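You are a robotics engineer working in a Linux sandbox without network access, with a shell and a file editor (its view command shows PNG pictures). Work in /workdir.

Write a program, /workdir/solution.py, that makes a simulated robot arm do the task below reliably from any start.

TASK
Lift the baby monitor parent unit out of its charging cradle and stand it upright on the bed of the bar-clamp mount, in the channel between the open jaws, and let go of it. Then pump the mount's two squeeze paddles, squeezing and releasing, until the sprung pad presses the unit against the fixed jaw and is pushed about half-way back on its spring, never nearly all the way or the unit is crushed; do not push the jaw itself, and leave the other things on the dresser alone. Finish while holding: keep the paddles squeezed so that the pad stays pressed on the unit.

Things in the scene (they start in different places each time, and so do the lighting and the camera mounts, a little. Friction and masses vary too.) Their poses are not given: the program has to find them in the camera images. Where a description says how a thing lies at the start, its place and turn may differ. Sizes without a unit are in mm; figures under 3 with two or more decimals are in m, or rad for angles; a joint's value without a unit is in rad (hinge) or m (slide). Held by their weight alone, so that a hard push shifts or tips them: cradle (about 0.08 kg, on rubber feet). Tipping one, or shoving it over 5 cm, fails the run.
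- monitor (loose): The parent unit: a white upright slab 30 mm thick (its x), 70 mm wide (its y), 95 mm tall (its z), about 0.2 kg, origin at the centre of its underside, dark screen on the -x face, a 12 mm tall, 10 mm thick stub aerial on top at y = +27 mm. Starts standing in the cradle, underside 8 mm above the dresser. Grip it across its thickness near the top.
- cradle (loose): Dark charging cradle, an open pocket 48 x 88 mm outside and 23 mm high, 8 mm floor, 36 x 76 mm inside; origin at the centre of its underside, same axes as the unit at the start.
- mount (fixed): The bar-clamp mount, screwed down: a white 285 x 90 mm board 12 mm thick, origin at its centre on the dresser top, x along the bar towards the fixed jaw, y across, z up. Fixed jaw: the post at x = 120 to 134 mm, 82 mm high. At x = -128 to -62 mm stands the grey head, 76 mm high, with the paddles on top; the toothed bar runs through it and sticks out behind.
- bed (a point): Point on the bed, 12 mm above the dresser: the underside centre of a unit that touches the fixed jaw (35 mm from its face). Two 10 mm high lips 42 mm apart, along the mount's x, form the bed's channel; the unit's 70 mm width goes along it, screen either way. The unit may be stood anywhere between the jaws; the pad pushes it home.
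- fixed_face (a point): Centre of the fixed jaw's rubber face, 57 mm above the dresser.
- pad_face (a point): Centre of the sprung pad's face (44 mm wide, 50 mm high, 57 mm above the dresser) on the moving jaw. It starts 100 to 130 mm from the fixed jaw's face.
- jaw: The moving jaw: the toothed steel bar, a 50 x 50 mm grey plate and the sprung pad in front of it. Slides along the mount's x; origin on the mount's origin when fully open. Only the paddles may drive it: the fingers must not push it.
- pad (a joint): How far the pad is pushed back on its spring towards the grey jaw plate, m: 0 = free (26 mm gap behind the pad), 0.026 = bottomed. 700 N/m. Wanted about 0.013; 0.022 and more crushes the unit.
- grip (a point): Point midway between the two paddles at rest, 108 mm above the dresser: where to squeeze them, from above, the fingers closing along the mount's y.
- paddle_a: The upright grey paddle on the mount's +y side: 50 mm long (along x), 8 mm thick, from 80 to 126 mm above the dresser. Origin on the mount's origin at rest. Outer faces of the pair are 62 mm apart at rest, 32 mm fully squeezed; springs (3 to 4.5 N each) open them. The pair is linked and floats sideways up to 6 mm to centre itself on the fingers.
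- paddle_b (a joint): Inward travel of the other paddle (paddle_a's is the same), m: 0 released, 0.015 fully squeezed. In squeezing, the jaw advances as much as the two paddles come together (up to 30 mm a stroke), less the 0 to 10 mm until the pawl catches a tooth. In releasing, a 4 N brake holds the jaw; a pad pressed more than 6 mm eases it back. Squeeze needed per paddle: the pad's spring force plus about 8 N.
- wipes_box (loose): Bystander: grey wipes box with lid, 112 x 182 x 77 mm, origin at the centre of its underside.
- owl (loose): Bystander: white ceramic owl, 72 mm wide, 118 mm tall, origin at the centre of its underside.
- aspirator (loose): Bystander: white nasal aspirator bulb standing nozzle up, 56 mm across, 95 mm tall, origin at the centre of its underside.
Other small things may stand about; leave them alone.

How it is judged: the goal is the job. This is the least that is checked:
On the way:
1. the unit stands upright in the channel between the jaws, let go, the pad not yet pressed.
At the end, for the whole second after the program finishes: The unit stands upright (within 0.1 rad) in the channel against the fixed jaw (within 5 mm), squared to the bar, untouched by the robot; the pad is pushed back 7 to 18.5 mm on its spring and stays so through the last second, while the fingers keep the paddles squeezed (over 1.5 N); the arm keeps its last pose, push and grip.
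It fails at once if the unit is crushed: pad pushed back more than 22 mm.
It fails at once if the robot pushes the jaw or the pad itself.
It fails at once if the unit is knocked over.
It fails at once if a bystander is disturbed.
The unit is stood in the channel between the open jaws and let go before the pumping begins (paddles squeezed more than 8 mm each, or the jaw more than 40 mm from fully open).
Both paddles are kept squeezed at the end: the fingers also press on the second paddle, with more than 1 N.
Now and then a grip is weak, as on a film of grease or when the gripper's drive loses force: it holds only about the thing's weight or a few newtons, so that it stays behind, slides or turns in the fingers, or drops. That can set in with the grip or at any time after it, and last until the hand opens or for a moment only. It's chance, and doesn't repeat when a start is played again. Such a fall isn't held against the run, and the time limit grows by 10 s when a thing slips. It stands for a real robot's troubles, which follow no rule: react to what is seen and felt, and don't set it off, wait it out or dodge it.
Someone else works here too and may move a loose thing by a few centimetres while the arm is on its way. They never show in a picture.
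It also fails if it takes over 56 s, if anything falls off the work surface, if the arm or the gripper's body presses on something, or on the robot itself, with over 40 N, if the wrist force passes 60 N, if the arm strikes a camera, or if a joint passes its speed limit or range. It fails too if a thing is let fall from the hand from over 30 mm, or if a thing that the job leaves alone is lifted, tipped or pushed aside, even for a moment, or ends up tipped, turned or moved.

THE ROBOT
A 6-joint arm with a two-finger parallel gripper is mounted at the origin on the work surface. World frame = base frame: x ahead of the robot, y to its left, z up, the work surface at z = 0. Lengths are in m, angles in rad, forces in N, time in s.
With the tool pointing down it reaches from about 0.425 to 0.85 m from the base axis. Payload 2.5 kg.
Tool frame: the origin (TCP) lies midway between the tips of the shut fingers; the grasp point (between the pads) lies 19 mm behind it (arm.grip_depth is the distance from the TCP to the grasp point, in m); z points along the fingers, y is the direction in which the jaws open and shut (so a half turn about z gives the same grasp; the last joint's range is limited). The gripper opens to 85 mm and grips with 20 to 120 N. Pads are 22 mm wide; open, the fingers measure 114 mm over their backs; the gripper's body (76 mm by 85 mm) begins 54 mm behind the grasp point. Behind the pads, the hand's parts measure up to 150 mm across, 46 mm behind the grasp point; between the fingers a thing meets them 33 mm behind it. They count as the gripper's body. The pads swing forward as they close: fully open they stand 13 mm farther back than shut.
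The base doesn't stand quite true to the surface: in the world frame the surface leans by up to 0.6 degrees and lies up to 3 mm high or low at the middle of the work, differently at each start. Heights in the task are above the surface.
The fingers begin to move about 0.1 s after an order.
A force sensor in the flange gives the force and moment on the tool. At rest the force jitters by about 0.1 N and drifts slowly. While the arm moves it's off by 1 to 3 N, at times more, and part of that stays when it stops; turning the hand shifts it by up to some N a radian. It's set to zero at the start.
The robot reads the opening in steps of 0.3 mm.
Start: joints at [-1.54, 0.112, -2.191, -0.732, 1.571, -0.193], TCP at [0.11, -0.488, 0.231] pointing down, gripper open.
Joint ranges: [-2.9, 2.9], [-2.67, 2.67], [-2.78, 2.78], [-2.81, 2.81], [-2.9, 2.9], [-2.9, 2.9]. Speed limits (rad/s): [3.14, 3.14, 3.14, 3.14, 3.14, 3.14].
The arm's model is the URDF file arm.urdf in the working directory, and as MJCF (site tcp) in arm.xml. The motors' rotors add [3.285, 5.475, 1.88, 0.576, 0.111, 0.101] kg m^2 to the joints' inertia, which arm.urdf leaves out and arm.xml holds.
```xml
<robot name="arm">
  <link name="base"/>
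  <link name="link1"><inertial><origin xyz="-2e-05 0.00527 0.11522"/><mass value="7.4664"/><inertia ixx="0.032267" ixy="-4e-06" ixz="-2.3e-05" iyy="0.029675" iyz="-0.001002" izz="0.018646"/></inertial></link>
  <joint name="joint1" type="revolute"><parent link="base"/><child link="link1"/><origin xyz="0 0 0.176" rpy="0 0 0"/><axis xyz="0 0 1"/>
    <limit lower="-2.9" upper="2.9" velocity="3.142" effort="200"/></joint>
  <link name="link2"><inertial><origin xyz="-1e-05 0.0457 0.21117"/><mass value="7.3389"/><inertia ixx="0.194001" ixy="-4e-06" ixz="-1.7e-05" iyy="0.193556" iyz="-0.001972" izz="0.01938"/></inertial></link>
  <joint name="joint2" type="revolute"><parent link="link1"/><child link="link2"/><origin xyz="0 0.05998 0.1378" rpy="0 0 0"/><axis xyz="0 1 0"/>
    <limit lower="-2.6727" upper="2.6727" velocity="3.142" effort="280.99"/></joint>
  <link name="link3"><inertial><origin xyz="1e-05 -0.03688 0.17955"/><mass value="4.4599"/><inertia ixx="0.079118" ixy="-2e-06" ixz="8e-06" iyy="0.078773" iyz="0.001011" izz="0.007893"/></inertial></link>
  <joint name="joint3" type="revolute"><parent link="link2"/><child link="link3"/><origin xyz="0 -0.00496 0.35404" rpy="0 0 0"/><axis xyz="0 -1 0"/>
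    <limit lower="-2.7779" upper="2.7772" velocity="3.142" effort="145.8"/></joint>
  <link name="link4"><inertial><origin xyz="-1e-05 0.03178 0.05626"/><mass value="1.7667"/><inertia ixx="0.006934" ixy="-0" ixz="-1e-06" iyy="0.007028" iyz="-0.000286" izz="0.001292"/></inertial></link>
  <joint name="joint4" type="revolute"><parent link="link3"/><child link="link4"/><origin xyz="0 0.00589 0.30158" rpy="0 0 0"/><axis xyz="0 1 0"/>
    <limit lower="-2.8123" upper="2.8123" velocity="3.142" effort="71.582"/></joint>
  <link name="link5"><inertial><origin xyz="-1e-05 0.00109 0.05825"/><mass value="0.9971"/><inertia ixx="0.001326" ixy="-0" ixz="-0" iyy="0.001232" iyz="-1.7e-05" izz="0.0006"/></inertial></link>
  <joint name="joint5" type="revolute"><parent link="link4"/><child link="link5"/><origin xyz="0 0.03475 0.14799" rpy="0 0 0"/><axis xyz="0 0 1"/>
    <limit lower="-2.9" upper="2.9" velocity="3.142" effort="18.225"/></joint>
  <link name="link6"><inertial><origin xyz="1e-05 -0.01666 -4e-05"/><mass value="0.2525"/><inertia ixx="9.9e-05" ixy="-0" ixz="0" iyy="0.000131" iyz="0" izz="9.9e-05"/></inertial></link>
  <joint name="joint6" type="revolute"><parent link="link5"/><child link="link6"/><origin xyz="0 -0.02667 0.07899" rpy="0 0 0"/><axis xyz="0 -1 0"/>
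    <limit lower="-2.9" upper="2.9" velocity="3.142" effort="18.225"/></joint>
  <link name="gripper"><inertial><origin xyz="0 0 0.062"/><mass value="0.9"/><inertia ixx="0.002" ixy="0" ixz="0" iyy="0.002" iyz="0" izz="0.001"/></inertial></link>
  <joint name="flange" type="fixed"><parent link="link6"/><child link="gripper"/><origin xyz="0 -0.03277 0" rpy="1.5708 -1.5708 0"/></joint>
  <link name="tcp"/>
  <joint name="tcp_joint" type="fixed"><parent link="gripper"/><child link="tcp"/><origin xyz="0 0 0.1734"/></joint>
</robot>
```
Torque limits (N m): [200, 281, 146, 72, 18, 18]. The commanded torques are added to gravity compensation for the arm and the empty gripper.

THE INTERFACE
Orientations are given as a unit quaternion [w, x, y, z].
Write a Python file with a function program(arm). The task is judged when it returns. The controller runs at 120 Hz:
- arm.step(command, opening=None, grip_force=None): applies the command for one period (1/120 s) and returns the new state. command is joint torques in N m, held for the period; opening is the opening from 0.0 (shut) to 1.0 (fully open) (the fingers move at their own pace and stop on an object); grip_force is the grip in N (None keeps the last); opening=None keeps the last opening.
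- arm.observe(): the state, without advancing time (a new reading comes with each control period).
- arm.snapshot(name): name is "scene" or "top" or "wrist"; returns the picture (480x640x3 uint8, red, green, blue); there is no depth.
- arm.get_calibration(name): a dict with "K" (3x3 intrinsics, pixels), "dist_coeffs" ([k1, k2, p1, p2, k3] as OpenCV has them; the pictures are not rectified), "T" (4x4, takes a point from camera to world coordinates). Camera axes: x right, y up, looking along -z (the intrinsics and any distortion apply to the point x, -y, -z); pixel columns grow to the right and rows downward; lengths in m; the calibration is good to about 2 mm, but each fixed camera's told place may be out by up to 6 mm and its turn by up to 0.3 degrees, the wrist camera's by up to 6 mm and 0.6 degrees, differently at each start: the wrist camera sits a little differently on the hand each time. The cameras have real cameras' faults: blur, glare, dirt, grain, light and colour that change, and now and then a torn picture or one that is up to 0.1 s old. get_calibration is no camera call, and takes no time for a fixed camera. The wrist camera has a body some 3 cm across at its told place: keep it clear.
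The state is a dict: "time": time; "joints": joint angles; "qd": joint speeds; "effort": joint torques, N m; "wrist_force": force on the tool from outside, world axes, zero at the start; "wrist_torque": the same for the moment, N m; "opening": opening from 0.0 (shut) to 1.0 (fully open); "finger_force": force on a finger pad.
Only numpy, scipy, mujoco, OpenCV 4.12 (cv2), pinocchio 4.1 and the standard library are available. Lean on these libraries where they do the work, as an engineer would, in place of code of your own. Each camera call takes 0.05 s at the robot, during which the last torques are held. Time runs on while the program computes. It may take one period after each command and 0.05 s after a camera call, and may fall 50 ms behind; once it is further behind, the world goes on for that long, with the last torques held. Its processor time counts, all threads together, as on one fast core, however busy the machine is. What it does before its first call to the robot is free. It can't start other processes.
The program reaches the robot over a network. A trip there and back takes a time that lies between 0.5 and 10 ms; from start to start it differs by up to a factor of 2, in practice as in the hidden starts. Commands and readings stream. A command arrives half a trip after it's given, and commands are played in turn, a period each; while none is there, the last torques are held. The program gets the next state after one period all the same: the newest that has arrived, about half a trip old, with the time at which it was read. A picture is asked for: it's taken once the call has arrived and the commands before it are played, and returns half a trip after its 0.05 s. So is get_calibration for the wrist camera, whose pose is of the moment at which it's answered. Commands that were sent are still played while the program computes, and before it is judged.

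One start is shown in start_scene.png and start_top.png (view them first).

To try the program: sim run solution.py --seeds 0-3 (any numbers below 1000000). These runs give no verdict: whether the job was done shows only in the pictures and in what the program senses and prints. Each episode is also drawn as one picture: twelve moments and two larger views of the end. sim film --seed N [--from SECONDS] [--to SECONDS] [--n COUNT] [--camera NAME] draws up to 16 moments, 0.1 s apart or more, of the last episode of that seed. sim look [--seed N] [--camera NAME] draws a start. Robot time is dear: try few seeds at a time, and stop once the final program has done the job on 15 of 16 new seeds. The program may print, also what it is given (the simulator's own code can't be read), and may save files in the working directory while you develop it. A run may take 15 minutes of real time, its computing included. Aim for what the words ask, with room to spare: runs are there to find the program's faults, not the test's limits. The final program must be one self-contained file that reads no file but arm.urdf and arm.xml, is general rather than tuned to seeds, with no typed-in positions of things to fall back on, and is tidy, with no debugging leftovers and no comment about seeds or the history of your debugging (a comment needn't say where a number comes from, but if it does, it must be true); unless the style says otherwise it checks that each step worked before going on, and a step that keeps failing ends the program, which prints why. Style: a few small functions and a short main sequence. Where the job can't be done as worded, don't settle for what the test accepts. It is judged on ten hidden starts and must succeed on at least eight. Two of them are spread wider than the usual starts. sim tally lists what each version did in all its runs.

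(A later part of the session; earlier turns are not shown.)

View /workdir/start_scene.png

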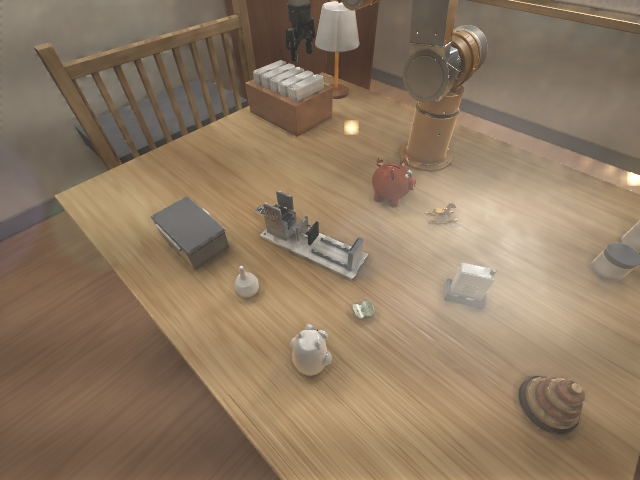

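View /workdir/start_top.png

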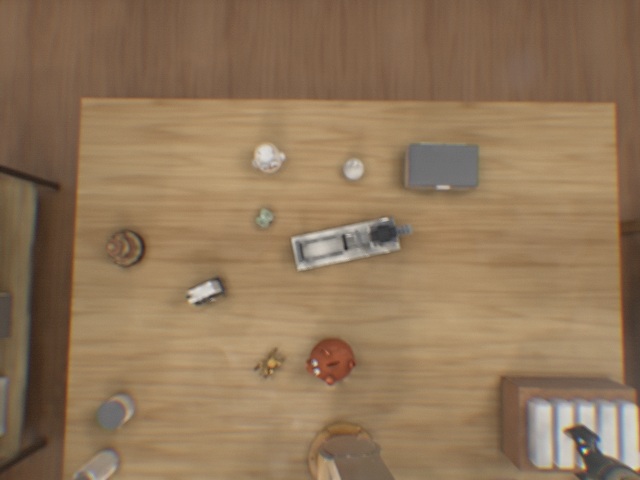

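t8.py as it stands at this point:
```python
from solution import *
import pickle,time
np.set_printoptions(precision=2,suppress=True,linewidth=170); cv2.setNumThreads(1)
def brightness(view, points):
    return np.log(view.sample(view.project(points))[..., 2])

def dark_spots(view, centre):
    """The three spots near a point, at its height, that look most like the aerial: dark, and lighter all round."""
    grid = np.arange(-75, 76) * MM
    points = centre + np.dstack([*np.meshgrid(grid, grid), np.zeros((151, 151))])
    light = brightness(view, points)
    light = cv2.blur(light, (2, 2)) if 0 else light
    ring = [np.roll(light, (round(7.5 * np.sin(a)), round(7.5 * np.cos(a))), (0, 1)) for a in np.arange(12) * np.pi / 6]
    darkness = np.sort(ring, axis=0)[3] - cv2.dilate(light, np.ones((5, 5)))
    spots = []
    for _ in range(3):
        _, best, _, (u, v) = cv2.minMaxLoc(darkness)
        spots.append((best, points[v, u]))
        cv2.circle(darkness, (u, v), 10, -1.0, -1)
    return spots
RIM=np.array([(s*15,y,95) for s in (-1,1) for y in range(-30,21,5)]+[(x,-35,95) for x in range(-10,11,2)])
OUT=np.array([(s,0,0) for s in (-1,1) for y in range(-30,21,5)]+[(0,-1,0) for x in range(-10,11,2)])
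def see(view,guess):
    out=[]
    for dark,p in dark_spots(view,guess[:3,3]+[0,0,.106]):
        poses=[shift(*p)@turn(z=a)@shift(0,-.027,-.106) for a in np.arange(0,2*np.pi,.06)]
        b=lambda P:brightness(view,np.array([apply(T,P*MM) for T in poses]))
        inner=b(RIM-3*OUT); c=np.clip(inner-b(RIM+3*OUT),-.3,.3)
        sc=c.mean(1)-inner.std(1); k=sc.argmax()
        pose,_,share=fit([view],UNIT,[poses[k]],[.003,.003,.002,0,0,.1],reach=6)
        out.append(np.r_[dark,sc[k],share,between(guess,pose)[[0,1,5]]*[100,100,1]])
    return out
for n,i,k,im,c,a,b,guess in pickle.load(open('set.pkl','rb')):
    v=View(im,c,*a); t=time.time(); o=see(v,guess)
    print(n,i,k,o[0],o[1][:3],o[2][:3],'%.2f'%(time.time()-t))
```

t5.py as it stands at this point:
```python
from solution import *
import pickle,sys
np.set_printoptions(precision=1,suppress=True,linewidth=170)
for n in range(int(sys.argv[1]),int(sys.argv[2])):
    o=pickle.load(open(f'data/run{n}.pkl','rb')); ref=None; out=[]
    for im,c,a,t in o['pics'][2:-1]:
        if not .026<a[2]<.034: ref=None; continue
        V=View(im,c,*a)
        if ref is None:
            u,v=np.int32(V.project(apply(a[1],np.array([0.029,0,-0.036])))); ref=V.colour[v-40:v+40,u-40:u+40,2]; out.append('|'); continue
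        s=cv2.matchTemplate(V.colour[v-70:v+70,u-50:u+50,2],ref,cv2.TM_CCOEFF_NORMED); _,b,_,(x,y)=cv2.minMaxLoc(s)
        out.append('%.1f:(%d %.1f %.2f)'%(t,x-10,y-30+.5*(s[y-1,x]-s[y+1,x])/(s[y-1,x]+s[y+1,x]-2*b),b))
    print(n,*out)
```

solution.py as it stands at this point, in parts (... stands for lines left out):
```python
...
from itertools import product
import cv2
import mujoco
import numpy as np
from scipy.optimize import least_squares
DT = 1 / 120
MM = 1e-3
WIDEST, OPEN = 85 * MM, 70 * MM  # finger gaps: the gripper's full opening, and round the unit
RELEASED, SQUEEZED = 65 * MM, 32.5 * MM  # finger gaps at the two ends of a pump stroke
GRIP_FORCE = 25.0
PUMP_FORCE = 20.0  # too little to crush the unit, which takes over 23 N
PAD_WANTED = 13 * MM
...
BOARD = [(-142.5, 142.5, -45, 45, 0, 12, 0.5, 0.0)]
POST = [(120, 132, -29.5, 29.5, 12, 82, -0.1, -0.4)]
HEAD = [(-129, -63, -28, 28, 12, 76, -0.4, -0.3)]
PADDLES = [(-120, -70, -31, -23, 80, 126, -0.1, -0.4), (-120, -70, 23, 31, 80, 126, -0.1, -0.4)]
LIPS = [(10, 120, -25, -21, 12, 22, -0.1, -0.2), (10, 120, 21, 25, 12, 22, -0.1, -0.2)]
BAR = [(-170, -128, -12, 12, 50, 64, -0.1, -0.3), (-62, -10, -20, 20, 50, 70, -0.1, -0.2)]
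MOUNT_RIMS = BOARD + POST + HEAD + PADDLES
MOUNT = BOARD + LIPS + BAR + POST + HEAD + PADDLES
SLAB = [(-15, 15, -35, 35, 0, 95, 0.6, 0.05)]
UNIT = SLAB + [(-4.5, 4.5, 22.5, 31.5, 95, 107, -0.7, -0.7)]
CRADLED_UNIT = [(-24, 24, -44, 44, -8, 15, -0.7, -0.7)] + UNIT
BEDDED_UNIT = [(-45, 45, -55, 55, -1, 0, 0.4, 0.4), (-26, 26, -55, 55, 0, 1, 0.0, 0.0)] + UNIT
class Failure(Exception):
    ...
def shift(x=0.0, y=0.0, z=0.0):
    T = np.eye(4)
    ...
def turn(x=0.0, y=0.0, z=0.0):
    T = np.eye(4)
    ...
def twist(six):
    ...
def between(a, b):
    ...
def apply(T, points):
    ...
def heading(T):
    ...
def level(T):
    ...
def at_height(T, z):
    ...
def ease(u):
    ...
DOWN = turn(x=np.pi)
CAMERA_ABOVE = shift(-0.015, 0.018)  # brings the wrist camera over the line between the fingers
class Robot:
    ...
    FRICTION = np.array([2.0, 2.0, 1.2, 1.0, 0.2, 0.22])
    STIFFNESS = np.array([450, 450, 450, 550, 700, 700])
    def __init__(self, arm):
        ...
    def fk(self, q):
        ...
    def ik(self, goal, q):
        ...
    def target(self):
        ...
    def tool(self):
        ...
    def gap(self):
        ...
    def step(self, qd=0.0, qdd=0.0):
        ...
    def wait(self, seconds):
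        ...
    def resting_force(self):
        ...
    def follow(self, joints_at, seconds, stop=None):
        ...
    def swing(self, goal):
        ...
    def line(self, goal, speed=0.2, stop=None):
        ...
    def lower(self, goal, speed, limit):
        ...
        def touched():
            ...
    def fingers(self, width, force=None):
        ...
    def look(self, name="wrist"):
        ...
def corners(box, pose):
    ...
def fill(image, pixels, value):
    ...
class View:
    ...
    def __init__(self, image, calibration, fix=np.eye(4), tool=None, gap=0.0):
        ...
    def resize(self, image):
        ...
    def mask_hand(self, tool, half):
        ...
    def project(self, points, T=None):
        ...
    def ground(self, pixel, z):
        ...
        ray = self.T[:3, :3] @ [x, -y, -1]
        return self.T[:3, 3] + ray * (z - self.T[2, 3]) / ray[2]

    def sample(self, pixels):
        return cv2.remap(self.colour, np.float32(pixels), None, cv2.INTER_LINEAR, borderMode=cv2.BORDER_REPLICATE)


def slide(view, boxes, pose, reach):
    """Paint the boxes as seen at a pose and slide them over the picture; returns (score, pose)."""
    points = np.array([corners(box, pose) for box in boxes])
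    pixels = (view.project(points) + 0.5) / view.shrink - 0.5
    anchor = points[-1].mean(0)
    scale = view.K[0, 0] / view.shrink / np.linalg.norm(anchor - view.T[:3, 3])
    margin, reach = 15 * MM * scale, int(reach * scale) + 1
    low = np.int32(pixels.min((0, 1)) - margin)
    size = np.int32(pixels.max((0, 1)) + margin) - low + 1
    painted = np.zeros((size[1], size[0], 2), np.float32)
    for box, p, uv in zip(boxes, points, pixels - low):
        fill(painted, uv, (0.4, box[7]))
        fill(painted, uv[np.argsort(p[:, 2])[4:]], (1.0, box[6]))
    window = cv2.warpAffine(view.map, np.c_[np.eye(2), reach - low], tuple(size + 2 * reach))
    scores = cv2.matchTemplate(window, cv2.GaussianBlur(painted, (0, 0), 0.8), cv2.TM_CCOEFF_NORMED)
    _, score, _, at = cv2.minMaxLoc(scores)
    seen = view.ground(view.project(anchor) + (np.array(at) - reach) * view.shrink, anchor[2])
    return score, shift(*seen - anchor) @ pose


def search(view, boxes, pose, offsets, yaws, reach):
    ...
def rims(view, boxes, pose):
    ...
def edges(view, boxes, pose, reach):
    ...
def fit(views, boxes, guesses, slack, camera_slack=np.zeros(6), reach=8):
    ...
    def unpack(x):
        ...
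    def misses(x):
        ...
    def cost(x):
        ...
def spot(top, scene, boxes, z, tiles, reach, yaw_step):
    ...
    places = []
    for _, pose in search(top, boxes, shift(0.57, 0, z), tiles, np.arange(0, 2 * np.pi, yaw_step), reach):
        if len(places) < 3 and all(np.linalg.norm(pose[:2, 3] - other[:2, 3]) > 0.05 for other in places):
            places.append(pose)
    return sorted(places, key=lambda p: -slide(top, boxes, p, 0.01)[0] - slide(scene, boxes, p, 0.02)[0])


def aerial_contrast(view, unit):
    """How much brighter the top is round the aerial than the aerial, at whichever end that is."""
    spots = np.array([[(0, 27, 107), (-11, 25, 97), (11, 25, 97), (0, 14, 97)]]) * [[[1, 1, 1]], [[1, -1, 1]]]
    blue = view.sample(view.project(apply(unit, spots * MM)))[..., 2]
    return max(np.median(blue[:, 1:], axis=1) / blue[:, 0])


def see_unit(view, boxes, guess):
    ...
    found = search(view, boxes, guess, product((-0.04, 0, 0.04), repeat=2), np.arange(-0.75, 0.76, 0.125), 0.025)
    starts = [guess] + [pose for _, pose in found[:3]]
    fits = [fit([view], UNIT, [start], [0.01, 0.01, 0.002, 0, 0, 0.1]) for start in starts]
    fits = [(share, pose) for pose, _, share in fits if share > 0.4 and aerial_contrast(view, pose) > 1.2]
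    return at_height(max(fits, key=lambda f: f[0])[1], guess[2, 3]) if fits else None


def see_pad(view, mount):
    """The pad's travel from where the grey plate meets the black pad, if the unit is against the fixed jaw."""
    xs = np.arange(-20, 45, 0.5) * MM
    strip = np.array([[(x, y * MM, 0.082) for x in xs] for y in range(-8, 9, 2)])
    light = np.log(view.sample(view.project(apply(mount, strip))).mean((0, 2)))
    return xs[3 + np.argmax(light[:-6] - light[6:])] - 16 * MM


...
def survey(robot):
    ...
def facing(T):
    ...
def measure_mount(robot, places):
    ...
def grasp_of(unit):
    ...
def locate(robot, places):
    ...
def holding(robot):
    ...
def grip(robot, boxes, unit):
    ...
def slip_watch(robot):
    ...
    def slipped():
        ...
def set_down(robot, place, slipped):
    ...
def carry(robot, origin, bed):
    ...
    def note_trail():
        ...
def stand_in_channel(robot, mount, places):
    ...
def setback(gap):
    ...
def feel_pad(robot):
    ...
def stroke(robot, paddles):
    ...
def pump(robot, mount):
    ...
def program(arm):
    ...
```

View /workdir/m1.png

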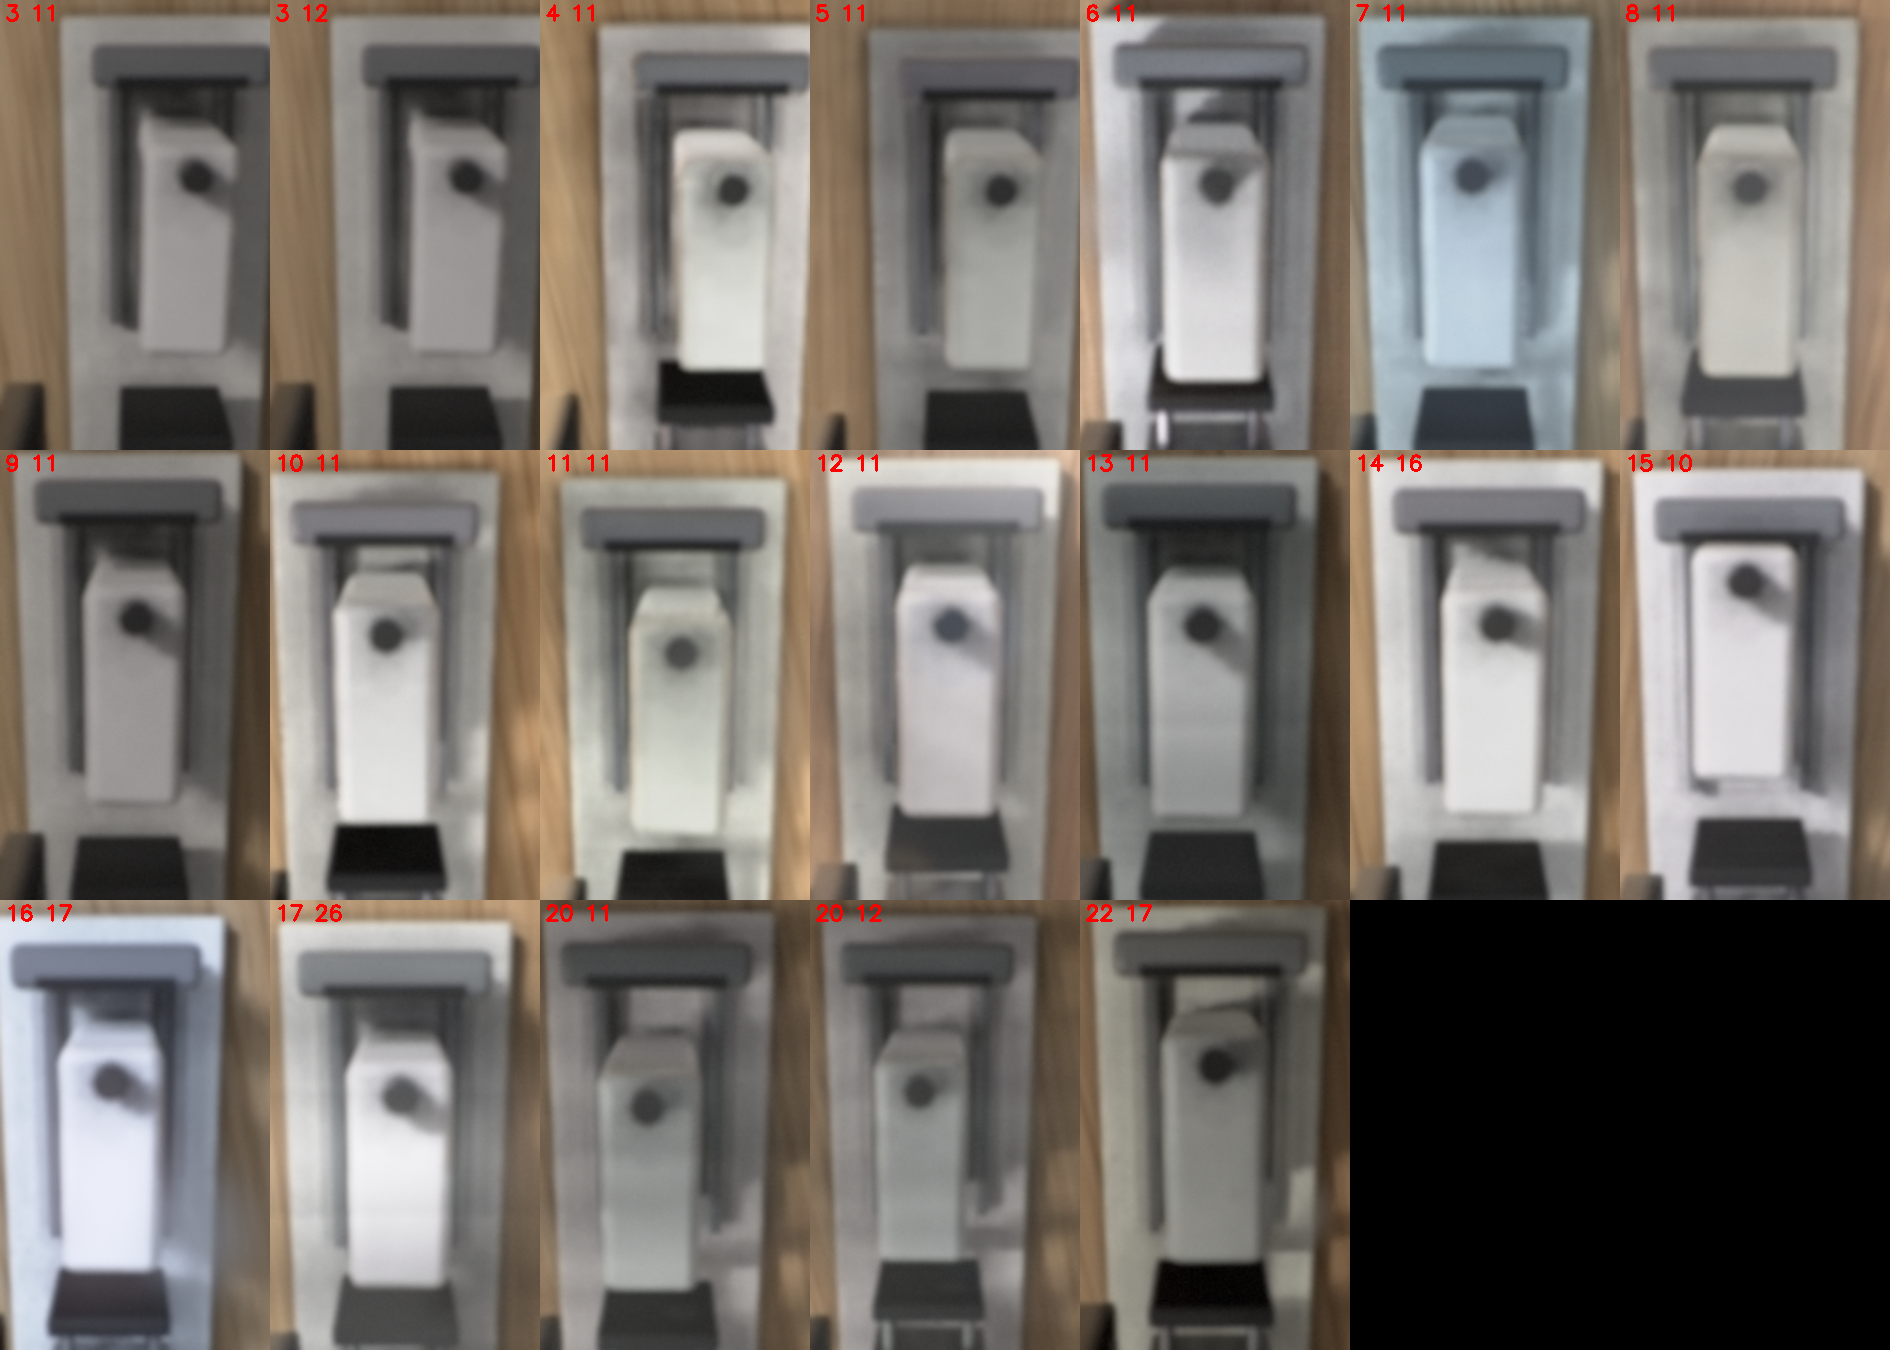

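```bash
cd /workdir; python - <<'E'
s=open('t8.py').read()
a=s.index("    light = cv2.blur"); b=s.index("    spots = []")
s=s[:a]+'''    def ring(radius):
        return np.array([cv2.warpAffine(light, np.c_[np.eye(2), radius * np.array([np.cos(a), np.sin(a)])], (151, 151), borderMode=cv2.BORDER_REPLICATE) for a in np.arange(16) * np.pi / 8])
    darkness = np.sort(ring(7) - ring(3), axis=0)[1]
'''+s[b:]
s=s.replace("range(-30,21,5)","range(-30,11,4)")
open('t8.py','w').write(s)
E
python t8.py | sort -k3,3 -s
```

```text
3 11 bed [ 0.6   0.15  0.48  0.13 -0.07 -0.02] [ 0.27 -0.06  0.37] [ 0.17 -0.14  0.44] 0.05
3 12 bed [ 0.6   0.15  0.47  0.13 -0.07 -0.02] [ 0.26 -0.06  0.27] [ 0.2  -0.14  0.46] 0.05
4 11 bed [ 0.71  0.16  0.73  0.13 -0.29  0.  ] [ 0.26 -0.01  0.24] [0.2  0.04 0.75] 0.05
5 11 bed [ 0.69  0.21  0.61 -0.02 -0.01  0.01] [0.3  0.   0.31] [ 0.18 -0.01  0.2 ] 0.06
6 11 bed [ 0.42  0.22  0.71  0.14  0.06 -0.01] [ 0.35 -0.01  0.39] [ 0.27 -0.1   0.44] 0.06
7 11 bed [ 0.37  0.2   0.61 -0.05  0.13  0.  ] [ 0.23 -0.04  0.15] [0.18 0.   0.  ] 0.05
8 11 bed [ 0.4   0.19  0.9   0.15 -0.23 -0.  ] [ 0.23 -0.01  0.24] [ 0.11 -0.02  0.42] 0.05
9 11 bed [ 0.57  0.17  0.63  0.02 -0.06 -0.04] [0.25 0.03 0.34] [ 0.21 -0.09  0.23] 0.05
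10 11 bed [ 0.63  0.24  0.66  0.04 -0.1  -0.05] [ 0.43 -0.04  0.31] [0.33 0.01 0.4 ] 0.05
11 11 bed [ 0.48  0.21  0.65 -0.09 -0.19 -0.05] [ 0.3  -0.06  0.2 ] [ 0.25 -0.03  0.  ] 0.05
12 11 bed [ 0.42  0.26  0.76  0.1  -0.08 -0.  ] [ 0.16 -0.    0.13] [ 0.11 -0.03  0.13] 0.05
13 11 bed [ 0.66  0.18  0.54 -0.01 -0.28 -0.06] [ 0.28 -0.06  0.22] [0.22 0.   0.68] 0.06
14 16 bed [ 0.54  0.2   0.8   0.04 -0.01 -0.03] [ 0.22 -0.01  0.  ] [ 0.19 -0.09  0.48] 0.06
15 10 bed [ 0.57  0.14  0.71 -0.07  1.46 -0.01] [0.2  0.01 0.45] [ 0.2  -0.07  0.38] 0.07
16 17 bed [ 0.37  0.21  0.73  0.12 -0.01 -0.02] [ 0.26 -0.02  0.23] [0.24 0.   0.36] 0.05
17 26 bed [ 0.36  0.19  0.78  0.1  -0.17 -0.01] [ 0.15 -0.01  0.1 ] [ 0.11 -0.03  0.39] 0.06
20 11 bed [ 0.4   0.17  0.78 -0.25 -0.89  0.  ] [ 0.2  -0.03  0.3 ] [ 0.18 -0.05  0.4 ] 0.06
20 12 bed [ 0.41  0.17  0.8  -0.27 -0.84  0.01] [ 0.19 -0.02  0.36] [ 0.15 -0.07  0.36] 0.06
22 17 bed [ 0.52  0.17  0.62  0.14 -0.07 -0.  ] [ 0.4  -0.01  0.45] [ 0.38 -0.04  0.33] 0.05
3 4 cradle [ 0.55  0.2   0.84  1.75  0.26 -0.03] [0.43 0.02 0.57] [ 0.33 -0.02  0.45] 0.06
3 5 cradle [ 0.59  0.18  0.87  1.81 -0.52  0.01] [0.48 0.01 0.32] [ 0.48 -0.03  0.14] 0.06
4 4 cradle [ 0.7   0.22  0.77  2.41 -0.22  0.03] [ 0.29 -0.05  0.33] [0.29 0.03 0.57] 0.06
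4 5 cradle [ 0.84  0.26  0.68  1.71 -0.41  0.01] [0.26 0.06 0.35] [ 0.22 -0.02  0.07] 0.06
5 4 cradle [ 0.71  0.26  0.77  1.56 -0.38  0.1 ] [ 0.23 -0.04  0.35] [0.21 0.01 0.32] 0.05
5 5 cradle [ 0.85  0.27  0.6   1.69 -0.56 -0.04] [0.35 0.04 0.34] [0.31 0.03 0.38] 0.05
6 4 cradle [ 0.25  0.24  0.75  0.27  0.91 -0.02] [ 0.11 -0.    0.41] [ 0.09 -0.    0.21] 0.05
6 5 cradle [0.18 0.25 0.68 0.13 0.04 0.04] [0.13 0.01 0.32] [ 0.09 -0.09  0.28] 0.06
7 4 cradle [ 0.63  0.25  0.88 -0.43  0.17  0.12] [0.22 0.05 0.4 ] [ 0.21 -0.    0.15] 0.05
7 5 cradle [ 0.52  0.22  0.84 -0.05 -0.06 -0.  ] [0.13 0.07 0.3 ] [ 0.12 -0.02  0.2 ] 0.06
8 4 cradle [ 0.63  0.25  0.87 -0.51  0.46 -0.04] [0.28 0.   0.39] [0.28 0.01 0.34] 0.05
8 5 cradle [ 0.72  0.23  0.85 -0.06 -0.06 -0.  ] [ 0.29 -0.01  0.3 ] [0.27 0.04 0.37] 0.05
9 4 cradle [ 0.5   0.23  0.77 -0.08  0.85 -0.03] [ 0.38 -0.02  0.34] [ 0.29 -0.01  0.25] 0.05
9 5 cradle [ 0.56  0.03  0.29 -0.21 -6.61  1.02] [0.47 0.22 0.88] [0.43 0.02 0.23] 0.05
10 4 cradle [ 0.72  0.27  0.87 -0.04  0.25 -0.01] [ 0.37 -0.01  0.39] [ 0.23 -0.04  0.3 ] 0.05
10 5 cradle [ 0.84  0.24  0.87 -0.02 -0.05  0.  ] [ 0.28 -0.03  0.47] [ 0.28 -0.04  0.25] 0.06
11 4 cradle [0.53 0.21 0.88 0.07 0.65 0.03] [ 0.3  -0.01  0.3 ] [0.24 0.01 0.24] 0.06
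11 5 cradle [ 0.41  0.24  0.75 -0.06  0.05  0.01] [ 0.24 -0.01  0.35] [0.19 0.   0.31] 0.07
12 4 cradle [ 0.45  0.22  0.87 -0.35 -0.7   0.07] [ 0.14 -0.01  0.24] [0.11 0.03 0.35] 0.06
12 5 cradle [ 0.39  0.23  0.82 -0.01 -0.04  0.01] [0.16 0.03 0.56] [0.11 0.02 0.47] 0.06
13 4 cradle [ 0.52  0.24  0.91  0.21 -0.64 -0.14] [ 0.35 -0.05  0.18] [0.24 0.01 0.1 ] 0.05
13 5 cradle [0.56 0.21 0.77 0.07 0.15 0.01] [0.4  0.01 0.29] [0.32 0.01 0.45] 0.06
14 4 cradle [ 0.53  0.27  0.93 -0.51 -0.58 -0.01] [0.31 0.01 0.41] [ 0.23 -0.    0.27] 0.06
14 5 cradle [ 0.5   0.24  0.9  -0.06 -0.05  0.01] [ 0.42 -0.05  0.18] [0.29 0.02 0.45] 0.06
14 7 cradle [ 0.58  0.25  0.91  0.02 -0.03 -0.  ] [0.3  0.   0.54] [ 0.25 -0.01  0.31] 0.05
14 8 cradle [ 0.5   0.16  0.92 -0.03 -0.01  0.  ] [ 0.42 -0.07  0.24] [0.29 0.02 0.44] 0.06
14 9 cradle [ 0.55  0.25  0.92 -0.   -0.04  0.  ] [0.29 0.01 0.37] [ 0.23 -0.    0.31] 0.06
14 10 cradle [ 0.49  0.17  0.88 -0.05 -0.02  0.  ] [ 0.4  -0.05  0.26] [0.28 0.01 0.49] 0.06
15 4 cradle [ 0.52  0.23  0.79  0.59 -0.95 -0.1 ] [ 0.24 -0.03  0.05] [ 0.2  -0.01  0.21] 0.05
15 5 cradle [ 0.51  0.22  0.88  0.15 -0.05  0.04] [ 0.3  -0.03  0.08] [ 0.2  -0.02  0.47] 0.05
16 4 cradle [ 0.34  0.28  0.87  0.3   0.39 -0.  ] [ 0.3  -0.02  0.2 ] [ 0.27 -0.03  0.22] 0.05
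16 5 cradle [ 0.37  0.16  0.84 -0.01 -0.02 -0.  ] [0.25 0.04 0.23] [ 0.22 -0.01  0.14] 0.05
16 10 cradle [ 0.36  0.25  0.87  0.25  0.01 -0.01] [ 0.34 -0.01  0.04] [ 0.26 -0.03  0.25] 0.05
16 11 cradle [0.37 0.2  0.84 0.01 0.02 0.  ] [0.31 0.03 0.25] [ 0.29 -0.02  0.16] 0.06
17 4 cradle [ 0.3   0.23  0.86  0.38  0.48 -0.  ] [ 0.16 -0.02  0.21] [ 0.13 -0.02  0.28] 0.05
17 5 cradle [ 0.23  0.03  0.66  0.04 -0.52 -0.  ] [ 0.17 -0.02  0.21] [0.14 0.01 0.4 ] 0.07
17 8 cradle [ 0.36  0.22  0.86  0.22 -0.08 -0.  ] [ 0.16 -0.02  0.22] [ 0.14 -0.05  0.24] 0.06
17 9 cradle [ 0.28  0.12  0.79  0.04 -0.05 -0.  ] [ 0.23 -0.03  0.29] [ 0.13 -0.05  0.23] 0.06
17 12 cradle [ 0.26  0.09  0.88  0.   -0.02 -0.  ] [ 0.16 -0.04  0.3 ] [0.16 0.   0.38] 0.07
17 13 cradle [ 0.21  0.13  0.9   0.02 -0.02 -0.  ] [ 0.18 -0.03  0.09] [ 0.15 -0.02  0.23] 0.06
17 19 cradle [0.32 0.17 0.88 0.1  0.03 0.  ] [ 0.19 -0.03  0.4 ] [ 0.18 -0.05  0.17] 0.07
17 20 cradle [ 0.25  0.08  0.71  0.03 -0.54  0.  ] [ 0.17 -0.01  0.29] [0.11 0.   0.2 ] 0.07
18 4 cradle [ 0.14  0.23  0.65 -0.45  0.21 -0.  ] [ 0.05 -0.01  0.1 ] [ 0.05 -0.    0.35] 0.06
18 5 cradle [0.12 0.25 0.82 0.05 0.03 0.01] [0.09 0.05 0.27] [0.09 0.01 0.26] 0.07
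19 4 cradle [ 0.59  0.26  0.8   1.3  -0.27  0.11] [ 0.32 -0.07  0.32] [0.29 0.02 0.65] 0.07
19 5 cradle [ 0.8   0.21  0.79 -0.06  0.04  0.01] [ 0.27 -0.05  0.32] [ 0.22 -0.01  0.42] 0.07
20 4 cradle [ 0.52  0.24  0.84 -0.62  0.05  0.02] [ 0.26 -0.02  0.24] [0.22 0.03 0.35] 0.06
20 5 cradle [ 0.38  0.25  0.82 -0.06 -0.05 -0.  ] [ 0.23 -0.01  0.31] [ 0.18 -0.02  0.15] 0.06
21 4 cradle [0.61 0.21 0.85 0.14 1.24 0.02] [ 0.33 -0.04  0.13] [ 0.28 -0.02  0.39] 0.06
21 5 cradle [ 0.63  0.16  0.9  -0.02  0.02 -0.  ] [0.24 0.   0.27] [ 0.2  -0.03  0.23] 0.06
22 4 cradle [ 0.82  0.21  0.83 -0.01 -0.05  0.03] [ 0.44 -0.02  0.3 ] [0.25 0.01 0.43] 0.06
22 5 cradle [ 1.06  0.22  0.87 -0.04 -0.1   0.  ] [ 0.34 -0.03  0.  ] [ 0.26 -0.03  0.61] 0.06
3 3 empty [ 0.2  -0.09  0.23 -4.34 -4.19 -1.56] [ 0.19 -0.06  0.54] [0.18 0.02 0.32] 0.07
4 3 empty [ 0.14 -0.01  0.53 -0.18 -7.94  0.2 ] [0.14 0.01 0.5 ] [0.12 0.   0.36] 0.06
5 3 empty [ 0.19 -0.01  0.49  1.36  6.97  2.98] [ 0.17 -0.02  0.39] [ 0.11 -0.    0.43] 0.05
6 3 empty [ 0.16 -0.09  0.43 -2.64 -4.9  -0.4 ] [ 0.16 -0.1   0.65] [ 0.16 -0.06  0.32] 0.06
7 3 empty [ 0.22 -0.05  0.39  8.32  6.23  1.93] [ 0.14 -0.1   0.35] [ 0.13 -0.03  0.38] 0.06
8 3 empty [ 0.12 -0.04  0.34  0.47 -2.43 -2.87] [ 0.08 -0.03  0.28] [ 0.07 -0.03  0.26] 0.05
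9 3 empty [ 0.19 -0.09  0.22 -4.37 -4.1  -1.57] [ 0.18 -0.01  0.5 ] [ 0.17 -0.05  0.4 ] 0.05
10 3 empty [ 0.29 -0.07  0.43 -0.41 -3.14  2.78] [0.21 0.03 0.36] [ 0.11 -0.04  0.29] 0.05
11 3 empty [ 0.24 -0.02  0.43 -2.78  6.87 -2.69] [ 0.23 -0.02  0.35] [ 0.11 -0.08  0.54] 0.05
12 3 empty [ 0.1  -0.04  0.5  -1.97 -0.9  -3.14] [ 0.1  -0.02  0.45] [ 0.06 -0.02  0.41] 0.06
13 3 empty [ 0.25 -0.12  0.43 -2.19 -9.16 -0.21] [ 0.24 -0.03  0.34] [ 0.23 -0.04  0.35] 0.05
14 3 empty [ 0.23 -0.02  0.27 -1.29  7.06  3.02] [ 0.18 -0.01  0.53] [ 0.17 -0.13  0.39] 0.06
15 3 empty [ 0.14 -0.07  0.33 -1.07 -1.26  2.73] [ 0.14 -0.02  0.36] [0.12 0.01 0.39] 0.05
16 3 empty [ 0.28 -0.02  0.29 -3.14  6.64 -2.49] [ 0.28 -0.02  0.46] [ 0.24 -0.02  0.43] 0.07
17 3 empty [ 0.3  -0.1   0.3  -4.13 -3.31 -1.87] [ 0.16 -0.07  0.42] [ 0.16 -0.07  0.3 ] 0.06
18 3 empty [ 0.2  -0.03  0.42  0.48 -7.46 -0.34] [ 0.16 -0.04  0.46] [ 0.15 -0.06  0.29] 0.06
19 3 empty [ 0.2   0.08  0.52 -0.07 -1.32  3.13] [0.17 0.01 0.59] [ 0.17 -0.16  0.3 ] 0.06
20 3 empty [ 0.2  -0.09  0.5  -2.02 -3.19 -3.14] [ 0.2  -0.08  0.4 ] [0.16 0.03 0.47] 0.07
21 3 empty [ 0.34 -0.02  0.52  1.4   7.34 -3.08] [ 0.26 -0.02  0.44] [ 0.18 -0.1   0.48] 0.06
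22 3 empty [ 0.47 -0.09  0.26 -2.8  -7.34 -0.53] [ 0.32 -0.01  0.37] [ 0.25 -0.15  0.46] 0.07
19 10 none [ 0.35 -0.02  0.45 -6.26 -3.4  -2.7 ] [ 0.34 -0.04  0.44] [0.3  0.01 0.35] 0.06
19 11 none [ 0.27 -0.14  0.43 -4.64 -1.46 -2.14] [ 0.26 -0.01  0.23] [ 0.23 -0.05  0.21] 0.06
19 12 none [ 0.42 -0.05  0.25 -7.62 -5.9  -1.49] [ 0.28 -0.03  0.1 ] [0.24 0.06 0.38] 0.05
19 13 none [ 0.32 -0.07  0.22 -6.31 -3.47 -1.34] [ 0.31 -0.13  0.25] [ 0.26 -0.    0.17] 0.06
19 14 none [ 0.37 -0.03  0.3  -7.51 -6.03 -1.46] [ 0.29 -0.03  0.2 ] [0.22 0.07 0.35] 0.05
19 15 none [ 0.34 -0.05  0.26 -6.32 -3.61 -1.35] [ 0.29 -0.14  0.31] [0.28 0.   0.23] 0.06
19 16 none [ 0.37 -0.03  0.31 -7.58 -6.05 -1.46] [ 0.26 -0.03  0.13] [0.24 0.05 0.39] 0.05
19 17 none [ 0.31 -0.15  0.32 -1.77 -0.08  2.96] [ 0.3  -0.03  0.24] [ 0.25 -0.01  0.2 ] 0.06
19 19 none [ 0.36 -0.03  0.29 -7.58 -6.08 -1.48] [ 0.29 -0.04  0.5 ] [0.2  0.07 0.4 ] 0.05
21 9 none [ 0.38 -0.01  0.34 -0.45 -3.04  0.1 ] [ 0.35 -0.    0.38] [ 0.29 -0.03  0.12] 0.06
21 10 none [ 0.4  -0.01  0.35 -4.17  2.46 -2.23] [ 0.39 -0.01  0.55] [ 0.28 -0.03  0.27] 0.06
22 10 table [ 0.68  0.18  0.67  1.68  1.28 -0.1 ] [0.4  0.03 0.56] [ 0.27 -0.03  0.35] 0.06
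22 11 table [ 1.12  0.15  0.78  0.1  -0.11  0.04] [0.3  0.02 0.46] [ 0.3  -0.02  0.38] 0.06
```

```bash
cd /workdir; python - <<'E'
s=open('solution.py').read()
def rep(a,b):
    global s
    assert a in s,a
    s=s.replace(a,b)
a=s.index("def aerial_contrast"); b=s.index("def see_pad")
s=s[:a]+'''def dark_discs(view, centre):
    """The few spots round a point, at its height, that look most like the aerial: dark, and lighter all round."""
    grid = np.arange(-75, 76) * MM
    points = centre + np.dstack([*np.meshgrid(grid, grid), np.zeros((151, 151))])
    light = view.log_colour(points)[..., 2]

    def moved(offset):
        return cv2.warpAffine(light, np.c_[np.eye(2), offset], light.shape, borderMode=cv2.BORDER_REPLICATE)

    spokes = [np.array([np.cos(a), np.sin(a)]) for a in np.arange(16) * np.pi / 8]
    darkness = np.sort([np.nan_to_num(moved(7 * spoke) - moved(3 * spoke)) for spoke in spokes], axis=0)[1]
    spots = []
    for _ in range(4):
        u, v = cv2.minMaxLoc(darkness)[3]
        spots.append(points[v, u])
        cv2.circle(darkness, (u, v), 10, -1.0, -1)
    return spots


def top_round(view, aerial):
    """The unit's pose, with its aerial near a point, whose top is most evenly whiter than beside it; (score, pose)."""
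    rim = np.array([(x, y, 95) for x in (-15, 15) for y in range(-30, 11, 4)] + [(x, -35, 95) for x in range(-9, 10, 2)])
    outward = 3 * (abs(rim) == (15, 35, 0)) * np.sign(rim)
    turns = np.array([shift(*aerial) @ turn(z=yaw) for yaw in np.arange(0, 2 * np.pi, 0.07)])
    nudges = np.array([shift(x * MM, (y - 27) * MM, -0.106) for x, y in product((-2.5, 0, 2.5), repeat=2)])
    poses = (turns[:, None] @ nudges).reshape(-1, 4, 4)
    inside, outside = (view.log_colour(points * MM @ poses[:, :3, :3].mT + poses[:, None, :3, 3])
                       for points in (rim - outward, rim + outward))
    contrast = np.nan_to_num(np.clip((inside - outside) @ (-1, 0, 2), -0.3, 0.3))
    scores = contrast.mean(1) - np.nan_to_num(np.diff(inside[..., 2]) ** 2).mean(1) ** 0.5
    return scores.max(), poses[scores.argmax()]


def see_unit(view, guess):
    """The standing unit's pose if it shows within a few centimetres of the guess, else None."""
    score, rough = max((top_round(view, spot) for spot in dark_discs(view, guess[:3, 3] + (0, 0, 0.106))),
                       key=lambda found: found[0])
    pose, _, share = fit([view], UNIT, [rough], [0.003, 0.003, 0.002, 0, 0, 0.1], reach=6)
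    view.dbg = score, share, pose
    return at_height(pose, guess[2, 3]) if score > 0.1 and share > 0.35 else None


'''+s[b:]
rep('''

def slide(''','''
    def log_colour(self, points):
        """The logarithm of the colour seen at a grid of points; NaN where the hand hides them."""
        pixels = np.float32(self.project(points))
        shown = cv2.remap(self.free, pixels, None, cv2.INTER_NEAREST)
        return np.where(shown[..., None] > 0, np.log(self.sample(pixels)), np.nan)


def slide(''')
open('solution.py','w').write(s)
E
cat > t10.py <<'E'
from solution import *
import pickle,time
np.set_printoptions(precision=2,suppress=True,linewidth=170); cv2.setNumThreads(1)
S=pickle.load(open('set.pkl','rb'))
for n in range(2,23):
    for i,(im,c,a,t) in enumerate(pickle.load(open(f'data/run{n}.pkl','rb'))['pics']):
        if a and .066<a[2]<.075 and a[1][2,3]<.08: S.append((n,i,'low',im,c,a,None,level(a[1]@DOWN@shift(z=-.062))@turn(z=-np.pi/2)))
R={}
for n,i,k,im,c,a,b,guess in S:
    v=View(im,c,*a); t=time.time(); u=see_unit(v,guess)
    R.setdefault(k,[]).append(np.r_[n,i,u is not None,v.dbg[:2],between(guess,v.dbg[2])[[0,1,5]]*[1000,1000,1],time.time()-t])
for k,r in R.items():
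    r=np.array(r); r=r[np.argsort(r[:,3])]; print(k,len(r),r[:,2].sum()); print(r if k in('low','bed') else r[-5:] if k in('empty','none') else r[:6])
E
python t10.py
```

```text
empty 20 6.0
[[ 20.     3.     1.     0.13   0.5    2.86 -32.72   3.1    0.06]
 [ 10.     3.     1.     0.15   0.36   5.47 -26.32  -2.95   0.06]
 [ 11.     3.     1.     0.15   0.47  -1.32  14.93   0.     0.05]
 [ 22.     3.     1.     0.15   0.46   2.33 -22.3   -3.09   0.06]
 [ 19.     3.     1.     0.19   0.52  -1.04 -18.9    3.12   0.05]]
cradle 52 52.0
[[21.    5.    1.    0.22  0.89 -0.24  0.27  0.    0.06]
 [13.    5.    1.    0.22  0.74  0.66  1.54  0.01  0.06]
 [ 7.    5.    1.    0.23  0.85 -0.52 -0.55 -0.    0.05]
 [20.    5.    1.    0.23  0.8  -0.61 -0.47 -0.    0.07]
 [17.    9.    1.    0.24  0.8   0.41 -0.4  -0.    0.05]
 [11.    5.    1.    0.24  0.62 -1.7   1.49 -0.06  0.06]]
bed 19 19.0
[[15.   10.    1.    0.17  0.66 -0.68 14.58 -0.01  0.05]
 [ 8.   11.    1.    0.2   0.88  1.56 -2.21  0.    0.06]
 [ 4.   11.    1.    0.2   0.76 -1.63 -2.94 -0.01  0.06]
 [20.   11.    1.    0.2   0.79 -2.45 -8.87  0.    0.06]
 [20.   12.    1.    0.22  0.8  -2.67 -8.36  0.01  0.06]
 [11.   11.    1.    0.22  0.82  0.2  -1.6   0.    0.06]
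 [ 9.   11.    1.    0.23  0.62  0.26  1.97 -0.04  0.05]
 [ 3.   12.    1.    0.23  0.49  1.26  1.57 -0.01  0.06]
 [ 3.   11.    1.    0.23  0.47  1.26  1.66 -0.01  0.06]
 [ 5.   11.    1.    0.23  0.61 -0.16 -0.09  0.01  0.05]
 [16.   17.    1.    0.24  0.72  1.27 -0.09 -0.01  0.05]
 [ 7.   11.    1.    0.24  0.61 -1.64  1.17 -0.05  0.05]
 [13.   11.    1.    0.24  0.71  1.46 -2.33  0.    0.06]
 [17.   26.    1.    0.24  0.79  0.94 -1.61 -0.01  0.06]
 [22.   17.    1.    0.25  0.61  0.44 -0.82 -0.04  0.05]
 [12.   11.    1.    0.26  0.75  1.05 -0.81 -0.    0.05]
 [14.   16.    1.    0.26  0.71  0.33  0.34 -0.04  0.05]
 [ 6.   11.    1.    0.27  0.66  1.31  0.54 -0.01  0.05]
 [10.   11.    1.    0.28  0.77  1.67 -0.52  0.    0.05]]
none 11 10.0
[[ 19.    12.     1.     0.18   0.44  -8.48 -30.79   3.13   0.05]
 [ 19.    16.     1.     0.19   0.47 -16.53 -31.89  -3.14   0.06]
 [ 19.    13.     1.     0.21   0.48 -13.37 -20.29  -3.13   0.05]
 [ 19.    15.     1.     0.21   0.49 -13.99 -20.41  -3.13   0.06]
 [ 19.    11.     1.     0.23   0.44 -10.71 -19.39  -3.14   0.06]]
table 2 2.0
[[22.   11.    1.    0.19  0.78  1.02 -1.12  0.04  0.05]
 [22.   10.    1.    0.25  0.63 16.69 13.13 -0.1   0.05]]
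low 28 18.0
[[ 14.     6.     0.     0.02   0.15 -14.31 -16.21   0.16   0.06]
 [ 12.     6.     0.     0.03   0.57  -0.66   3.4    0.01   0.07]
 [ 19.     6.     0.     0.05   0.28 -24.77  77.35  -2.54   0.06]
 [ 15.     6.     0.     0.06   0.71  -0.67   3.93   0.     0.07]
 [ 19.    18.     0.     0.07   0.33 -11.28   2.21   0.08   0.06]
 [ 20.     6.     0.     0.09   0.19 -47.16  19.94  -1.69   0.06]
 [  6.     6.     0.     0.09   0.34 -12.36  83.15  -3.1    0.06]
 [ 21.     6.     0.     0.09   0.78  -0.8    1.03   0.01   0.06]
 [ 13.     6.     1.     0.11   0.63  -0.26  21.9    0.     0.06]
 [ 22.    12.     1.     0.11   0.49   0.42   0.22   0.15   0.06]
 [ 11.     6.     0.     0.12   0.29  -0.64  30.28  -0.05   0.07]
 [ 17.     6.     1.     0.13   0.59  -0.34  24.1    0.01   0.06]
 [ 18.     6.     0.     0.13   0.23  -5.62  35.5    0.3    0.06]
 [ 17.    10.     1.     0.14   0.61  -0.36  24.67   0.01   0.06]
 [  5.     6.     1.     0.14   0.5    0.27   0.6    0.01   0.07]
 [ 10.     6.     1.     0.14   0.59  -0.64  23.1   -0.01   0.07]
 [  2.     6.     1.     0.14   0.4   -0.67  22.82   0.03   0.06]
 [  7.     6.     1.     0.14   0.57  -1.79  24.4   -0.     0.06]
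 [ 17.    21.     1.     0.15   0.63  -0.57  23.82   0.01   0.06]
 [ 22.     6.     1.     0.15   0.58  -1.56  26.16   0.     0.06]
 [  8.     6.     1.     0.15   0.61  -1.11  22.02  -0.     0.06]
 [  4.     6.     1.     0.16   0.36  -0.57  21.43   0.04   0.07]
 [ 17.    14.     1.     0.17   0.61  -0.66  24.6    0.01   0.06]
 [ 14.    11.     1.     0.17   0.57  -0.59  23.27   0.     0.07]
 [  3.     6.     1.     0.18   0.55  -0.02  24.43   0.01   0.06]
 [ 16.     6.     1.     0.19   0.65  -0.08  23.02  -0.01   0.07]
 [  9.     6.     1.     0.2    0.68  -1.1   21.99   0.02   0.06]
 [ 16.    12.     1.     0.23   0.59  -0.24  22.83   0.01   0.07]]
```

```bash
cd /workdir; python - <<'E'
s=open('solution.py').read()
def rep(a,b):
    global s
    assert a in s,a
    s=s.replace(a,b)
rep("view.log_colour(points)[..., 2]","view.lightness(points)")
rep("view.log_colour(","view.lightness(")
rep("def log_colour","def lightness")
rep("of the colour seen","of the blue seen")
rep("np.where(shown[..., None] > 0, np.log(self.sample(pixels)), np.nan)","np.where(shown > 0, np.log(self.sample(pixels)[..., 2]), np.nan)")
rep('''    contrast = np.nan_to_num(np.clip((inside - outside) @ (-1, 0, 2), -0.3, 0.3))
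    scores = contrast.mean(1) - np.nan_to_num(np.diff(inside[..., 2]) ** 2).mean(1) ** 0.5
''','''    scores = np.nan_to_num(np.clip(inside - outside, -0.3, 0.3)).mean(1) - np.nan_to_num(inside).std(1)
''')
rep("evenly whiter","evenly lighter")
open('solution.py','w').write(s)
s=open('t10.py').read()
s=s.replace("    v=View(im,c,*a);","    v=View(im,c,*a)\n    if k=='low':\n        print(n,i,*[np.r_[x[0],between(guess,x[1])[:2]*1e3] for x in (slide(v,m,guess,.04) for m in (UNIT,CRADLED_UNIT))]); continue\n   ")
open('t10.py','w').write(s)
E
python t10.py
```

```text
2 6 [ 0.7  -0.53 10.91] [ 0.8   0.88 -1.73]
3 6 [ 0.66 -0.23  5.06] [ 0.77  0.83 -0.85]
4 6 [0.66 0.   0.  ] [ 0.79  0.12 -2.58]
5 6 [ 0.68 -0.08  1.73] [ 0.83  0.84 -0.87]
6 6 [ 0.57 -0.04  0.84] [ 0.7   0.04 -0.84]
7 6 [ 0.71 -1.73  4.2 ] [ 0.81 -0.81  0.85]
8 6 [ 0.59 -0.74 -0.84] [ 0.76  0.12 -2.54]
9 6 [ 0.66 -1.03  5.1 ] [ 0.76  0.04 -0.86]
10 6 [ 0.67 -0.8   0.  ] [ 0.81  0.06 -1.74]
11 6 [ 0.68 -2.19 11.32] [ 0.76  0.05 -0.9 ]
12 6 [ 0.65 -1.19  8.22] [ 0.75  0.04 -0.84]
13 6 [ 0.69 -1.15 10.31] [ 0.75  0.03 -0.82]
14 6 [ 0.57 -0.51  9.05] [  0.55   0.96 -16.75]
14 11 [ 0.68 -0.33  5.81] [ 0.79  0.05 -0.84]
15 6 [ 0.65 -1.15  8.35] [0.73 0.   0.  ]
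16 6 [ 0.72 -0.31  9.94] [0.77 0.   0.  ]
16 12 [ 0.71 -0.31  9.94] [0.77 0.   0.  ]
17 6 [ 0.71 -0.64 14.56] [ 0.77  0.04 -0.84]
17 10 [ 0.68 -0.64 14.55] [ 0.76 -0.76 -0.  ]
17 14 [ 0.73 -1.39 14.54] [0.76 0.   0.  ]
17 21 [ 0.69 -1.39 14.54] [ 0.75  0.08 -1.69]
18 6 [ 0.71 -2.2  14.66] [ 0.7  -0.04  0.85]
19 6 [ 0.44 -0.74 -0.85] [ 0.6   0.06 -1.7 ]
19 18 [ 0.59 -8.62 13.03] [ 0.54 -8.57  9.06]
20 6 [ 0.64 -0.93  3.43] [ 0.73  0.04 -0.87]
21 6 [ 0.66 -0.88  2.53] [0.74 0.   0.  ]
22 6 [ 0.65 -0.83  1.63] [0.77 0.   0.  ]
22 12 [ 0.69  0.   -0.  ] [ 0.6   0.8  -0.82]
empty 20 1.0
[[ 10.     3.     0.     0.06   0.36   5.47 -26.32  -2.95   0.05]
 [  4.     3.     0.     0.07   0.43  -0.39 -29.73  -3.02   0.06]
 [ 11.     3.     0.     0.08   0.47  -1.32  14.93   0.     0.05]
 [ 20.     3.     0.     0.09   0.49   3.05 -32.48   3.11   0.05]
 [ 19.     3.     1.     0.13   0.52  -1.04 -18.9    3.12   0.05]]
cradle 52 52.0
[[ 7.    5.    1.    0.19  0.82 -0.54 -0.6  -0.    0.05]
 [13.    5.    1.    0.19  0.77  0.67  1.5   0.01  0.05]
 [19.    5.    1.    0.2   0.7  -0.56 -2.05  0.01  0.05]
 [17.   20.    1.    0.2   0.86  0.25  0.    0.    0.05]
 [21.    5.    1.    0.2   0.91 -0.24  0.29 -0.    0.05]
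 [12.    5.    1.    0.2   0.66 -0.89 -0.36 -0.04  0.06]]
bed 19 19.0
[[20.   11.    1.    0.14  0.78 -2.45 -8.87  0.    0.05]
 [15.   10.    1.    0.16  0.66 -0.68 14.58 -0.01  0.05]
 [ 4.   11.    1.    0.17  0.77 -1.62 -2.97 -0.01  0.04]
 [20.   12.    1.    0.19  0.79 -2.67 -8.2   0.01  0.05]
 [ 8.   11.    1.    0.2   0.88  1.53 -2.21 -0.    0.05]
 [11.   11.    1.    0.21  0.83  0.19 -1.73 -0.    0.05]
 [13.   11.    1.    0.21  0.8   1.42  3.11  0.    0.04]
 [ 5.   11.    1.    0.21  0.61 -0.16 -0.09  0.01  0.05]
 [16.   17.    1.    0.22  0.71  1.34  0.03 -0.01  0.05]
 [ 9.   11.    1.    0.22  0.62  0.26  1.97 -0.04  0.04]
 [17.   26.    1.    0.22  0.78  0.98 -1.59 -0.01  0.05]
 [22.   17.    1.    0.22  0.59  0.49 -0.63 -0.03  0.05]
 [ 3.   11.    1.    0.23  0.47  1.26  1.66 -0.01  0.05]
 [ 3.   12.    1.    0.23  0.49  1.26  1.57 -0.01  0.05]
 [14.   16.    1.    0.24  0.71  0.33  0.34 -0.04  0.05]
 [ 7.   11.    1.    0.24  0.61 -1.64  1.17 -0.05  0.05]
 [12.   11.    1.    0.25  0.76  1.04 -0.86 -0.    0.05]
 [10.   11.    1.    0.25  0.79  1.7  -0.36  0.01  0.05]
 [ 6.   11.    1.    0.26  0.66  1.31  0.54 -0.01  0.05]]
none 11 5.0
[[ 19.    12.     1.     0.1    0.44  -8.48 -30.79   3.13   0.05]
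 [ 19.    16.     1.     0.11   0.38 -16.54 -29.52  -3.14   0.05]
 [ 21.     9.     1.     0.11   0.48 -71.48  46.42  -0.39   0.06]
 [ 19.    11.     1.     0.13   0.44 -10.71 -19.39  -3.14   0.05]
 [ 21.    10.     1.     0.15   0.49 -74.08  45.8   -0.38   0.05]]
table 2 2.0
[[22.   11.    1.    0.16  0.77  0.94 -1.32  0.04  0.06]
 [22.   10.    1.    0.23  0.63 16.69 13.13 -0.1   0.05]]
```

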